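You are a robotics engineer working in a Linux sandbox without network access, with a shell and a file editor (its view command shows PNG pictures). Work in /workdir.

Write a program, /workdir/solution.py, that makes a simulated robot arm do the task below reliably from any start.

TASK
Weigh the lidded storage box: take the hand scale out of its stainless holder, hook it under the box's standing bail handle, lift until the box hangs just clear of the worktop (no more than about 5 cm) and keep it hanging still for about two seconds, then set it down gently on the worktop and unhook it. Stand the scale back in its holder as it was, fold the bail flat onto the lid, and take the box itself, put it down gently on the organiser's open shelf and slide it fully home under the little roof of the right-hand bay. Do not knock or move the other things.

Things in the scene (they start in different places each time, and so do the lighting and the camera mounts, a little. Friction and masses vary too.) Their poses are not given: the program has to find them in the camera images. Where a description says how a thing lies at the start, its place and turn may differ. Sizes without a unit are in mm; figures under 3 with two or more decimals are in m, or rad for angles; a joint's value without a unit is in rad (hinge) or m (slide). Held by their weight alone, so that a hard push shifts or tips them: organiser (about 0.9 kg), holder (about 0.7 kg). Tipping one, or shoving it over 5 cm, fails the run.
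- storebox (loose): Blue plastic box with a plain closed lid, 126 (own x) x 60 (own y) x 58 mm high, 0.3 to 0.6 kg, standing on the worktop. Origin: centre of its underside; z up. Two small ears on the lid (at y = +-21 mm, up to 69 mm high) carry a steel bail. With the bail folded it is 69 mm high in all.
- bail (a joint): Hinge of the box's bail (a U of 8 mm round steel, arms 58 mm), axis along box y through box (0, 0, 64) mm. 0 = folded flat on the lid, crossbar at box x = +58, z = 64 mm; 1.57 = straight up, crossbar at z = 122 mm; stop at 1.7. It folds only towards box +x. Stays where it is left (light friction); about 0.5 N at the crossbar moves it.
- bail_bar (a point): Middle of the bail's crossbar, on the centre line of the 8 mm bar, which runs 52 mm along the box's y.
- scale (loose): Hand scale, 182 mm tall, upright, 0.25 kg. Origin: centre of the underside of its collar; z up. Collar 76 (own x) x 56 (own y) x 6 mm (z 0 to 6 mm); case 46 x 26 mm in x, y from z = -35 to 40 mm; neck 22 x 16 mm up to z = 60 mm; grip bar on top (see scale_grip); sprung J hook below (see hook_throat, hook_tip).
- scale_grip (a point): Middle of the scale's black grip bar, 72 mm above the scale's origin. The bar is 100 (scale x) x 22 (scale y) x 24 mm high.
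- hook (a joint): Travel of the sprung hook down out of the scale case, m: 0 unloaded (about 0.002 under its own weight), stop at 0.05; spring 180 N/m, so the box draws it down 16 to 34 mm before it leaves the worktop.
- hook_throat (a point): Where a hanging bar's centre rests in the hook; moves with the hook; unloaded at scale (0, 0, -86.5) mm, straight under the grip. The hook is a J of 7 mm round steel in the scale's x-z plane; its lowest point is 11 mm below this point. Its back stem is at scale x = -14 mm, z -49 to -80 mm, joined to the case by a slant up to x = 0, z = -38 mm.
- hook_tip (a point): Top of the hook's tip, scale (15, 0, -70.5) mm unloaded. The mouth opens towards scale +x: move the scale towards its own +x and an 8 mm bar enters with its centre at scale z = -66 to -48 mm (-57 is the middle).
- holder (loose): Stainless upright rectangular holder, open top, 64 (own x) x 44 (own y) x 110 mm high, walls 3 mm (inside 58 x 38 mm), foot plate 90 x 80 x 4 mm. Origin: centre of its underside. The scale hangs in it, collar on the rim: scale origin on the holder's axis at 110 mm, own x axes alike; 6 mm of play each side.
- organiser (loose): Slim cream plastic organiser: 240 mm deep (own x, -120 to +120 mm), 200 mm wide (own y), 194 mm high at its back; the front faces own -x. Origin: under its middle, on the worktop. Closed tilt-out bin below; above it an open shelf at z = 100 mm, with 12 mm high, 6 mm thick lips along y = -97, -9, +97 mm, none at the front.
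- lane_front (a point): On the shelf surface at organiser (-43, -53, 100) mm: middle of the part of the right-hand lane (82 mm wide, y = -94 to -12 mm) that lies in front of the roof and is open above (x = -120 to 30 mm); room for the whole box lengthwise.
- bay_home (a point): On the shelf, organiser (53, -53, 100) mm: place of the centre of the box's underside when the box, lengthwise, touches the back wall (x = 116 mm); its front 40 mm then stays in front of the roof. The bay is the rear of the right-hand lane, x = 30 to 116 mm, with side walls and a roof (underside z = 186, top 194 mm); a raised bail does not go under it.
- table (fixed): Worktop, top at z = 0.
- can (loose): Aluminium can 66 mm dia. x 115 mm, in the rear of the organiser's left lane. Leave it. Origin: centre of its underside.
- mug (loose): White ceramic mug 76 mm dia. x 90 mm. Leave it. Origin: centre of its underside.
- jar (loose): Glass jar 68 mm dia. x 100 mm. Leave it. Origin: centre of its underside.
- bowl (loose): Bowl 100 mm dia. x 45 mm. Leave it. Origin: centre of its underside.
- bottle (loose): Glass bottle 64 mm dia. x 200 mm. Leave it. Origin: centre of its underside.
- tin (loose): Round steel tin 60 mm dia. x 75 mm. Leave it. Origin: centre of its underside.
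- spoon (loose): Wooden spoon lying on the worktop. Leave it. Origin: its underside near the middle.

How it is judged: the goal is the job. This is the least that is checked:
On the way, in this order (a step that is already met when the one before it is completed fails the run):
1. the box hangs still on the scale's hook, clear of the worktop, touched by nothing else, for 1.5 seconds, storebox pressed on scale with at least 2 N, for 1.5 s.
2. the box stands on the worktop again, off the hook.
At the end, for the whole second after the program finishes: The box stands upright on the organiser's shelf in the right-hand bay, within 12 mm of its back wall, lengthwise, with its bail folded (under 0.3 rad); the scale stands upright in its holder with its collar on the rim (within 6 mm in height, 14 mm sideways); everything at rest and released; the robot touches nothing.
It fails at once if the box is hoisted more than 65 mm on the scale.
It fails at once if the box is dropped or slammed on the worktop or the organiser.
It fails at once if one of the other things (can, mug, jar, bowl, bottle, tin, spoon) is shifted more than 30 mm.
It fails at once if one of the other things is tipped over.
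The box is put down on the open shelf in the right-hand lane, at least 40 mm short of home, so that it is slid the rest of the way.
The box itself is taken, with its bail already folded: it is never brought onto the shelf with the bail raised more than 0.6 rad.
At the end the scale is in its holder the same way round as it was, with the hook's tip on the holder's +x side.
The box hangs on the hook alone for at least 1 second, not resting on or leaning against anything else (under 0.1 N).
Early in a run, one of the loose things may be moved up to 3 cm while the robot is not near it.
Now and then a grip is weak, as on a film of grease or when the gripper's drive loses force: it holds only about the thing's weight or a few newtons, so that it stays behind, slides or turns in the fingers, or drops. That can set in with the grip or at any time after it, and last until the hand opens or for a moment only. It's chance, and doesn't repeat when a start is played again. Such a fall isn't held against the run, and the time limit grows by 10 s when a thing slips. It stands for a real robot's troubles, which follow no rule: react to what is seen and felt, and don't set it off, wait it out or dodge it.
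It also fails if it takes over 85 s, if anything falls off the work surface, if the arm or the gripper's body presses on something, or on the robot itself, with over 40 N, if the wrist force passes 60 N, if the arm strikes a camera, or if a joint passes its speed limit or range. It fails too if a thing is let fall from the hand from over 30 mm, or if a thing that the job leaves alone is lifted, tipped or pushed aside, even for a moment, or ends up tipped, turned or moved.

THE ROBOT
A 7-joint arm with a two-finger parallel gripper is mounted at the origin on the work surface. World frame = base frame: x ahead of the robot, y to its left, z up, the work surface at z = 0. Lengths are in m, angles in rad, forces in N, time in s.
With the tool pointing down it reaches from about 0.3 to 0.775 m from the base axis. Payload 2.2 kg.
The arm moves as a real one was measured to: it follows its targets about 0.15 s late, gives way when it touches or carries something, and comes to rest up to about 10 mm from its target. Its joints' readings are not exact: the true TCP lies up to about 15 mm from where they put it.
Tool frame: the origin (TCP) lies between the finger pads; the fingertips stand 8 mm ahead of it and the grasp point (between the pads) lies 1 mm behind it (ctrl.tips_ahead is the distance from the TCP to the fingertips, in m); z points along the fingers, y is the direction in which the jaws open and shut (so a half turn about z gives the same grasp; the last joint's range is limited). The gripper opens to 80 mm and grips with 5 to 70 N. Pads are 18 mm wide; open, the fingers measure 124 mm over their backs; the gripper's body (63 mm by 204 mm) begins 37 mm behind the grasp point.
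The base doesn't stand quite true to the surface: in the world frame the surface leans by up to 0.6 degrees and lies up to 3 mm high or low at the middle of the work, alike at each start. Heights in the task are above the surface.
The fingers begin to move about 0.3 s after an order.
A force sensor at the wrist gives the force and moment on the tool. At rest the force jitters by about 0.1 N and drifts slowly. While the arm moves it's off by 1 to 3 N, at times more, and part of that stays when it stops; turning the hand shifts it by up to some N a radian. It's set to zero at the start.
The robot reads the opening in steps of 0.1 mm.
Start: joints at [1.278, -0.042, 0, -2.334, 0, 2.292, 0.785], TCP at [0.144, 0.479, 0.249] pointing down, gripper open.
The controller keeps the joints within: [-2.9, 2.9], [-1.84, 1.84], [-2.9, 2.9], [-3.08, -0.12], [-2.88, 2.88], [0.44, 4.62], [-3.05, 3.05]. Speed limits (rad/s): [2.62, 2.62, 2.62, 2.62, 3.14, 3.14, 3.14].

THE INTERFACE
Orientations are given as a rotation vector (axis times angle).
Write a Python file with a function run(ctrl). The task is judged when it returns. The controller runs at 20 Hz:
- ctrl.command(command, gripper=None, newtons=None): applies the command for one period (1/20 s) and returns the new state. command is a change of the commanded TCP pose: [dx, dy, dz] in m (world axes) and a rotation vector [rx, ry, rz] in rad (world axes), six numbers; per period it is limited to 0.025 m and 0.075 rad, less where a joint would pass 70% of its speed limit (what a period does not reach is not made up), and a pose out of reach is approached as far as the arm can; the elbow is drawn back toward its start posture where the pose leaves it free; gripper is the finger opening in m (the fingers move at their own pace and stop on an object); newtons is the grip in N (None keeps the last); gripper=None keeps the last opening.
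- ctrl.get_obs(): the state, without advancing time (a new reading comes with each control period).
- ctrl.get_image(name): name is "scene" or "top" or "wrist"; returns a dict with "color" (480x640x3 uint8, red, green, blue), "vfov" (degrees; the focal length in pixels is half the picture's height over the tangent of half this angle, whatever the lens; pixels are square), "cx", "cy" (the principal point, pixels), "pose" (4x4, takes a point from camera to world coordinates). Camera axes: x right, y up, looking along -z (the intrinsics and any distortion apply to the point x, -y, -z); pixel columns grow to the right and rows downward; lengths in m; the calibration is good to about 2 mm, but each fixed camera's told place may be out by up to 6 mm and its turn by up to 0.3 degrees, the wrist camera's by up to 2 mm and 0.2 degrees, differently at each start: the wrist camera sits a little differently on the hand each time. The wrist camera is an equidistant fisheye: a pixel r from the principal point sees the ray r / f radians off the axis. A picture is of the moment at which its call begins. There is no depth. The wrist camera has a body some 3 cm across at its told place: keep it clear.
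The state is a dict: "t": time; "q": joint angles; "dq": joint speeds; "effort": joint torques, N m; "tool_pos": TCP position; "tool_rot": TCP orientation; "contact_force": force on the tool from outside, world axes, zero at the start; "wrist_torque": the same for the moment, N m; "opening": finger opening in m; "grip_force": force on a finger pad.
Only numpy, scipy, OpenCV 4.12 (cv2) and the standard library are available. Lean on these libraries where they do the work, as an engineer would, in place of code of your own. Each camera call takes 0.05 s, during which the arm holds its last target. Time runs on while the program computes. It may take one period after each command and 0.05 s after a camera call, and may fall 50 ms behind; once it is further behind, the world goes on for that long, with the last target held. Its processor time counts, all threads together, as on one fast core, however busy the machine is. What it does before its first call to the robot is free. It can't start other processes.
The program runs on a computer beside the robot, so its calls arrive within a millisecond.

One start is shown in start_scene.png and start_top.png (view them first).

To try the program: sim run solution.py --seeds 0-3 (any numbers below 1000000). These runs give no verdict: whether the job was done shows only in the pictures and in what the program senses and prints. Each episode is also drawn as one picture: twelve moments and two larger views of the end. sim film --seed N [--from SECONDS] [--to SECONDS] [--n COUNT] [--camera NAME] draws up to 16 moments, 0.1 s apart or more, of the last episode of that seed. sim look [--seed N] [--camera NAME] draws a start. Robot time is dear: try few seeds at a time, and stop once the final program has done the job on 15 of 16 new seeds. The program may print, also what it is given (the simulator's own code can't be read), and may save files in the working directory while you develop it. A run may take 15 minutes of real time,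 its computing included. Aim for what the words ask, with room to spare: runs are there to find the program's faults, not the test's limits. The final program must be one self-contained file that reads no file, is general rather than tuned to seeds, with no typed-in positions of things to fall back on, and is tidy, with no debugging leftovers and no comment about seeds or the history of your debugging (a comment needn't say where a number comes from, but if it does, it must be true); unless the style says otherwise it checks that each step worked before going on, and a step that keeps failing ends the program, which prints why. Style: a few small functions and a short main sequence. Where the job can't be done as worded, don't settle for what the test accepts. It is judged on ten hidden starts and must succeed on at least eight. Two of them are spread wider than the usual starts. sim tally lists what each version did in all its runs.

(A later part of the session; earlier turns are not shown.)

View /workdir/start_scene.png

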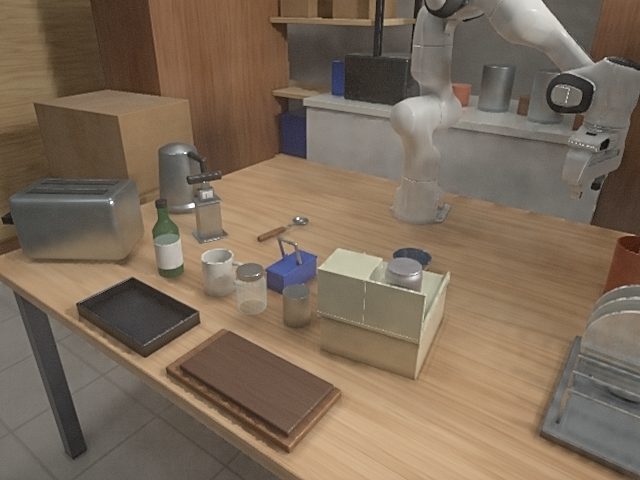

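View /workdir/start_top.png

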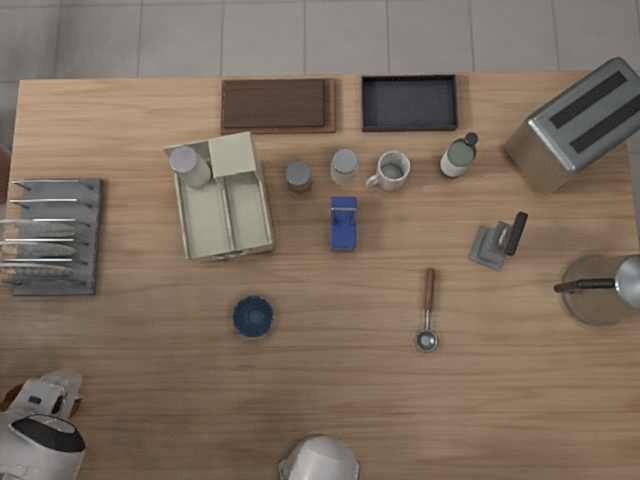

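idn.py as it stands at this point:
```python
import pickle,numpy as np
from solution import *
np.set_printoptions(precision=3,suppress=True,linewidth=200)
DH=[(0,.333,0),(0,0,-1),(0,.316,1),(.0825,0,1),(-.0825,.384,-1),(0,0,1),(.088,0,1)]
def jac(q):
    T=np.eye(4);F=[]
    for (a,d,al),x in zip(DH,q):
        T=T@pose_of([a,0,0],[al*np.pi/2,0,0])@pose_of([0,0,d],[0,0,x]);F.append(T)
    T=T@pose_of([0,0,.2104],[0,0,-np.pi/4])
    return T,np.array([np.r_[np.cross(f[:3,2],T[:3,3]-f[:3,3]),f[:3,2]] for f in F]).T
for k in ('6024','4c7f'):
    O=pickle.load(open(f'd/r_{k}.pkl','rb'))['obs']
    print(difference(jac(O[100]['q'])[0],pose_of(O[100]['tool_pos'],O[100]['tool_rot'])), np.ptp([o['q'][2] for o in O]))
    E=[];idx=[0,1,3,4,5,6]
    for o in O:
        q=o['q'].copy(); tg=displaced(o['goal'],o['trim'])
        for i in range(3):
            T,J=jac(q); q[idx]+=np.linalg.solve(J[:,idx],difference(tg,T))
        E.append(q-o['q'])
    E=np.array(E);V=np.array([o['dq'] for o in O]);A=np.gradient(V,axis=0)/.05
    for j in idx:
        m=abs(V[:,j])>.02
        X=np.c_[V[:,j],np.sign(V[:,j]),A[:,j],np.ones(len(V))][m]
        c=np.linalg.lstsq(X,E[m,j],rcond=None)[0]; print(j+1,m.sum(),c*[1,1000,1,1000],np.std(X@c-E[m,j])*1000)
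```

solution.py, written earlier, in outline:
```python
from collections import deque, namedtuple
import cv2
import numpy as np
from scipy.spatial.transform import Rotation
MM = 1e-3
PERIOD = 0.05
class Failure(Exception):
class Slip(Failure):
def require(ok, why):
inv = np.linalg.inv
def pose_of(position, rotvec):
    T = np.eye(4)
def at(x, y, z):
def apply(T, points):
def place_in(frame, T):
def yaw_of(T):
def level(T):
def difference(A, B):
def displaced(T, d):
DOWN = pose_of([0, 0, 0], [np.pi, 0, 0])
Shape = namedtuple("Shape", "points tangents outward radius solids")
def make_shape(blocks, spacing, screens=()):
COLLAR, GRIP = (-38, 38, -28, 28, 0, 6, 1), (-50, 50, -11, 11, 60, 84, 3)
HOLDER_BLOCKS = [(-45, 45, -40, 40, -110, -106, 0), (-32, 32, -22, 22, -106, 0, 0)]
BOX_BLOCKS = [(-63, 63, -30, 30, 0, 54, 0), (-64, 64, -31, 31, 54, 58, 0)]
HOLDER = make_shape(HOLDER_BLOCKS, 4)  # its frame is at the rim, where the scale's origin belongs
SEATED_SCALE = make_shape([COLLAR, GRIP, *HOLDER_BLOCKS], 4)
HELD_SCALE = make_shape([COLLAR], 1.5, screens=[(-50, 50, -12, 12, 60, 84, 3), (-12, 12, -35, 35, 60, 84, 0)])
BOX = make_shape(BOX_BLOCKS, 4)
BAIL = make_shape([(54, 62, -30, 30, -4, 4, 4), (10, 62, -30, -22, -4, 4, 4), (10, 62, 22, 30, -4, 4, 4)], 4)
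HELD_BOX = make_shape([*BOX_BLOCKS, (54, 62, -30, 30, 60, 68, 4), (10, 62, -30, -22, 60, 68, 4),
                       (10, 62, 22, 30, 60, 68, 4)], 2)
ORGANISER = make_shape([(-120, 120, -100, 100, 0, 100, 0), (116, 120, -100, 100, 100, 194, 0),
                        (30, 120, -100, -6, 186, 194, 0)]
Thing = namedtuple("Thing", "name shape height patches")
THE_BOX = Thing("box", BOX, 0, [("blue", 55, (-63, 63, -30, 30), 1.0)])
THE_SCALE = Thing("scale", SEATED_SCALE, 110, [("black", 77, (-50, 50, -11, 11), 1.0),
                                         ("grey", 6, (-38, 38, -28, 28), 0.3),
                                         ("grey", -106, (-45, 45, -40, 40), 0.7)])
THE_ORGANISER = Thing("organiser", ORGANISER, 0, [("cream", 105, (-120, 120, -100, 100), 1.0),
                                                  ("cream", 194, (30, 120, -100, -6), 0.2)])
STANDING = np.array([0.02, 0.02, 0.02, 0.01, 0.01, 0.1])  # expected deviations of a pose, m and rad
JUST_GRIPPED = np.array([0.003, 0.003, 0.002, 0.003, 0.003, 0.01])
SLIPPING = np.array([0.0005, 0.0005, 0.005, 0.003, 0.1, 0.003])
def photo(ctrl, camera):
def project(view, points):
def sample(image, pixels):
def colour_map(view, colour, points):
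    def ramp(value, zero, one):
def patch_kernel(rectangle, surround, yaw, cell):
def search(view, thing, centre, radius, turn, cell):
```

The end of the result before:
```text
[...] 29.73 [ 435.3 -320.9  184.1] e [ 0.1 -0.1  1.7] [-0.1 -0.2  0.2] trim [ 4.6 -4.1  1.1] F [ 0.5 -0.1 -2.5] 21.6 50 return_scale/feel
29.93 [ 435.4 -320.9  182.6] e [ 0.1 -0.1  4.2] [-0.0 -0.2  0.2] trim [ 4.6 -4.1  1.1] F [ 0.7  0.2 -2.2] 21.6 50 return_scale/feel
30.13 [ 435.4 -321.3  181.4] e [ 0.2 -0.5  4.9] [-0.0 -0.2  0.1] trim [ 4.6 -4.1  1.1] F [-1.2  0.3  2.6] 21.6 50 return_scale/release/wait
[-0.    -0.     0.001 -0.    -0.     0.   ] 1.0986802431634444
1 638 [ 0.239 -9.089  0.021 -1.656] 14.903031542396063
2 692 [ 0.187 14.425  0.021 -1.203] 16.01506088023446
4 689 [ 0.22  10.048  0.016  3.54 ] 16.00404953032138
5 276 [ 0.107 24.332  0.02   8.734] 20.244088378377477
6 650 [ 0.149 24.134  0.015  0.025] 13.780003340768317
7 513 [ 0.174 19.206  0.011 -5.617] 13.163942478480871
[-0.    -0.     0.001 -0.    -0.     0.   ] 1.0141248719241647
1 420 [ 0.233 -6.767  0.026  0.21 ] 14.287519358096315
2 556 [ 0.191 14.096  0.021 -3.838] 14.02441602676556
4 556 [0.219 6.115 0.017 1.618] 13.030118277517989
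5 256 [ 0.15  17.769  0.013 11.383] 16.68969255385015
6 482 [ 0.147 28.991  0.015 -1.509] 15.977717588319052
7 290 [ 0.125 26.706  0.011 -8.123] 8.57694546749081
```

```bash
cd /workdir; cat > idn.py <<'E'
import pickle,numpy as np
from solution import *
from scipy.optimize import least_squares
np.set_printoptions(precision=3,suppress=True,linewidth=200)
DH=[(0,.333,0),(0,0,-1),(0,.316,1),(.0825,0,1),(-.0825,.384,-1),(0,0,1),(.088,0,1)]
def jac(q):
    T=np.eye(4);F=[]
    for (a,d,al),x in zip(DH,q):
        T=T@pose_of([a,0,0],[al*np.pi/2,0,0])@pose_of([0,0,d],[0,0,x]);F.append(T)
    T=T@pose_of([0,0,.2104],[0,0,-np.pi/4])
    return T,np.array([np.r_[np.cross(f[:3,2],T[:3,3]-f[:3,3]),f[:3,2]] for f in F]).T
q0=np.array([1.278,-0.042,0,-2.334,0,2.292,0.785])
def recon(TG,k):
    q=q0.copy();Q=[]
    for tg in TG:
        T,J=jac(q);P=np.linalg.pinv(J); q=q+(np.eye(7)-P@J)@(q0-q)*k
        for i in range(2):
            T,J=jac(q); q=q+np.linalg.pinv(J)@difference(tg,T)
        Q.append(q)
    return np.array(Q)
if __name__=='__main__':
  for f in ('p0.575','p0.430'):
    O=pickle.load(open(f'd/{f}.pkl','rb'))['log'][:300]
    TG=[pose_of(o['cp'],o['cR']) for o in O]; q=np.array([o['q'] for o in O]); V=np.array([o['dq'] for o in O]);A=np.gradient(V,axis=0)/.05
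    for k in (0,.01,.03,.1,.3,1):
        E=recon(TG,k)-q; print(k,np.std(E[abs(V).max(1)<.01],axis=0)*1000)
    print(q[::20,2],recon(TG,0)[::20,2],recon(TG,1)[::20,2],sep='\n')
E
python3 idn.py
```

```text
0 [ 0.006  8.201  0.005  5.791  0.006 13.902  0.009]
0.01 [ 0.006  8.201  0.005  5.791  0.006 13.902  0.009]
0.03 [ 0.006  8.201  0.005  5.791  0.006 13.902  0.009]
0.1 [ 0.006  8.201  0.005  5.791  0.006 13.902  0.009]
0.3 [ 0.006  8.201  0.005  5.791  0.006 13.902  0.009]
1 [ 0.006  8.201  0.006  5.791  0.006 13.902  0.009]
[ 0.    -0.033 -0.206 -0.23  -0.235 -0.364 -0.281 -0.191 -0.143 -0.148 -0.272 -0.218 -0.14  -0.102 -0.076]
[ 0.    -0.054 -0.27  -0.336 -0.461 -0.674 -0.672 -0.636 -0.685 -0.769 -0.974 -0.991 -0.974 -0.966 -0.912]
[ 0.    -0.053 -0.295 -0.375 -0.489 -0.699 -0.694 -0.646 -0.707 -0.805 -1.056 -1.033 -0.853 -0.828 -0.731]
0 [286.186  77.756 327.769   8.287 220.783  25.337 133.888]
0.01 [213.127  42.999 239.541   5.21  151.046  12.124  92.515]
0.03 [192.134  36.074 215.229   5.04  133.689  12.315  81.917]
0.1 [187.091  34.569 209.435   5.031 129.652  12.522  79.438]
0.3 [186.588  34.422 208.859   5.031 129.252  12.545  79.192]
1 [186.588  34.422 208.858   5.031 129.251  12.545  79.192]
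[ 0.    -0.02  -0.124 -0.147 -0.19  -0.415 -0.329 -0.249 -0.162 -0.175 -0.238 -0.179 -0.118 -0.084 -0.061]
[ 0.    -0.031 -0.159 -0.203 -0.342 -0.663 -0.698 -0.769 -0.652 -0.847 -0.976 -0.944 -0.872 -0.862 -0.821]
[ 0.    -0.031 -0.16  -0.212 -0.288 -0.555 -0.582 -0.638 -0.55  -0.747 -0.736 -0.693 -0.603 -0.59  -0.549]
```

```bash
cd /workdir; cat > idn2.py <<'E'
from idn import *
R=[]
for f in ('p0.575','p0.430'):
    O=pickle.load(open(f'd/{f}.pkl','rb'))['log']; R.append((O,[pose_of(o['cp'],o['cR']) for o in O]))
for f in ('6024','4c7f'):
    O=pickle.load(open(f'd/r_{f}.pkl','rb'))['obs']; R.append((O,[displaced(o['goal'],(O[i-1] if i else o)['trim']) for i,o in enumerate(O)]))
W=np.array([1,1,1,.3,.3,.3])
for O,TG in R:
    X=[];Y=[];V=np.array([o['dq'] for o in O]);A=np.gradient(V,axis=0)/.05
    for i,o in enumerate(O):
        if i<3 or o['t']-O[i-3]['t']>.16 or (abs(V[i])>.01).sum()<6: continue
        T,J=jac(o['q']);J=J*W[:,None]
        load=(J@np.diag(1/np.array([40,30,50,25,35,25,10.]))@(J[2]*(o['grip_force']>20)*2.5))[:,None]
        X.append(np.hstack([J*np.sign(V[i]),J*V[i],J*A[i],J,load]));Y.append(difference(TG[i-2],pose_of(o['tool_pos'],o['tool_rot']))*W)
    X=np.vstack(X);Y=np.hstack(Y);w=np.ones(len(Y))
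    for _ in range(10):
        c=np.linalg.solve(X.T*w@X+np.eye(29)*1e-3,X.T*w@Y); w=1/(1+((X@c-Y)/.002)**2)
    print(len(Y)//6,'res',np.median(abs(X@c-Y))*1e3,np.median(abs(Y))*1e3); print('fric',c[:7]*1e3,'\nlag',c[7:14],'\nacc',c[14:21],'\noff',c[21:28]*1e3,c[28])
E
python3 idn2.py
```

```text
73 res 1.325975508865995 4.345596774598109
fric [ 3.857  2.799  0.804  3.671 10.613  5.181 13.111] 
lag [0.012 0.131 0.04  0.118 0.066 0.227 0.088] 
acc [ 0.004  0.012  0.001  0.012  0.018  0.018 -0.002] 
off [-34.814  -8.999  33.053  -1.598   1.972  -6.461   6.69 ] 0.035832875715870544
114 res 0.8861188765195682 4.606322936861029
fric [ 1.981  4.022 -0.145 -2.731  4.047  5.803 11.829] 
lag [0.026 0.098 0.038 0.097 0.108 0.12  0.03 ] 
acc [-0.002  0.005 -0.004  0.    -0.008  0.001 -0.008] 
off [-14.512  -8.144   9.778  -5.528  10.826   8.584 -12.999] 0.06854129063667218
286 res 2.0532092105585003 4.895716683511783
fric [-0.41   0.785 -0.084  0.999  9.639  6.728 10.58 ] 
lag [0.039 0.093 0.035 0.081 0.064 0.145 0.051] 
acc [-0.001  0.006  0.004  0.002 -0.002  0.005 -0.005] 
off [-2.543 -4.116  0.258 -0.999  1.863 -0.295  0.217] 0.08507415571086814
235 res 1.6961178312827778 4.897993864898165
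fric [-0.61   0.378 -0.392  1.923  3.287  9.265 12.577] 
lag [0.038 0.119 0.032 0.093 0.105 0.157 0.034] 
acc [ 0.001  0.006 -0.001  0.002 -0.     0.004 -0.004] 
off [  9.119  -6.066 -12.343  -2.165   0.611  -1.785  -3.69 ] 0.06939083528580839
```

```bash
cd /workdir; cat > idn3.py <<'E'
from idn import *
import sys
R=[]
for f in ('p0.575','p0.430'):
    O=pickle.load(open(f'd/{f}.pkl','rb'))['log']; R.append((O,[pose_of(o['cp'],o['cR']) for o in O]))
for f in ('6024','4c7f'):
    O=pickle.load(open(f'd/r_{f}.pkl','rb'))['obs']; R.append((O,[displaced(o['goal'],(O[i-1] if i else o)['trim']) for i,o in enumerate(O)]))
W=np.array([1,1,1,.3,.3,.3]); Kq=np.array([40,30,50,25,35,25,10.])
def data(O,TG,d):
    V=np.array([o['dq'] for o in O]);A=np.gradient(V,axis=0)/.05; out=[]
    for i,o in enumerate(O):
        if i<3 or o['t']-O[i-3]['t']>.16 or (abs(V[i])>.01).sum()<6 or o['opening']<.003 or o['t']>44 or 14<o['t']<23 and 'who' in o: continue
        T,J=jac(o['q']); out.append((J,V[i],A[i],difference(TG[i-d],pose_of(o['tool_pos'],o['tool_rot'])),(o['grip_force']>20)*2.45))
    return [np.array(x) for x in zip(*out)]
def res(p,D):
    J,V,A,E,load=D; JT=J.transpose(0,2,1)
    K=np.diag(Kq*p[0])+JT*np.repeat(p[1:3]*[750,15],3)@J
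    v=np.einsum('nij,nj->ni',J,V);a=np.einsum('nij,nj->ni',J,A)
    tau=p[3:10]*np.sign(V)+p[10:17]*V+J[:,2]*load[:,None]+np.einsum('nij,nj->ni',JT,v*np.repeat(p[17:19],3)+a*np.repeat(p[19:21],3))+p[21:28]
    return ((np.einsum('nij,nj->ni',J,np.linalg.solve(K,tau[...,None])[...,0])-E)*W).ravel()*1e3
p0=np.r_[1,1,1,[.5]*7,[4,6,5,5,3,2,1],37,2,5,.1,[0]*7]
for d in (0,1,2):
  Ds=[data(*r,d) for r in R]; D=[np.concatenate(x) for x in zip(*Ds)]
  for DD in [D]+(Ds if d==0 else []):
    s=least_squares(lambda p:np.r_[res(p,DD),(p-p0)/(abs(p0)+.3)*2],p0,loss='soft_l1',f_scale=1);p=s.x
    print(d,len(DD[0]),np.median(abs(res(p,DD))).round(2),p[:3],'fric',p[3:10],'\n  damp',p[10:19],p[19:21],'off',p[21:])
E
OPENBLAS_NUM_THREADS=1 python3 idn3.py
```

```text
0 553 1.32 [1.095 0.673 1.257] fric [ 0.386  0.967  0.258 -0.026  0.891  0.752  0.402] 
  damp [ 8.572  6.701  7.429  9.457  6.871  5.652  2.193 53.655  3.533] [6.209 0.182] off [-0.633 -0.249  0.032 -0.122 -0.011 -0.026 -0.05 ]
0 73 0.55 [0.775 0.604 0.69 ] fric [0.909 0.417 0.401 0.244 0.587 0.056 0.271] 
  damp [ 1.634  6.255  8.609  6.279  7.347  6.03   1.457 53.132  2.022] [6.477 0.206] off [-0.359 -0.586 -0.041  0.045 -0.026 -0.153 -0.021]
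0 114 0.74 [0.888 0.69  1.031] fric [ 0.179  0.692  0.587 -0.148  0.399  0.207  0.276] 
  damp [10.989  5.613  4.929  9.025  9.084  5.768  1.662 49.547  2.104] [7.258 0.279] off [-0.235 -0.08  -0.31  -0.073  0.041  0.08  -0.067]
0 169 1.38 [0.987 0.521 1.245] fric [1.192 0.84  0.198 0.063 0.697 0.914 0.4  ] 
  damp [ 5.256  6.509 11.096  9.235  6.089  4.33   2.028 37.9    3.463] [4.644 0.093] off [-1.111 -0.065  1.55  -0.232 -0.169 -0.08   0.034]
0 197 1.57 [0.749 0.486 1.191] fric [0.449 0.758 0.021 0.05  0.672 0.757 0.297] 
  damp [ 7.247  4.787  4.758  6.139  4.52   3.101  1.591 37.057  3.061] [4.889 0.165] off [-0.387  0.182 -0.277 -0.413  0.024 -0.08  -0.027]
1 553 1.06 [1.239 0.689 1.19 ] fric [0.503 1.021 0.356 0.084 0.96  0.851 0.426] 
  damp [ 6.643  6.126  5.576  8.642  5.668  4.923  1.755 30.509  2.555] [4.23  0.053] off [-0.643 -0.341  0.077  0.025  0.014 -0.022 -0.06 ]
2 553 0.97 [1.319 0.711 1.202] fric [0.537 1.028 0.317 0.184 1.004 0.913 0.447] 
  damp [4.045 5.067 2.865 7.087 3.636 3.711 1.166 6.434 1.714] [ 2.929 -0.062] off [-0.697 -0.431  0.173  0.131  0.045 -0.034 -0.067]
```

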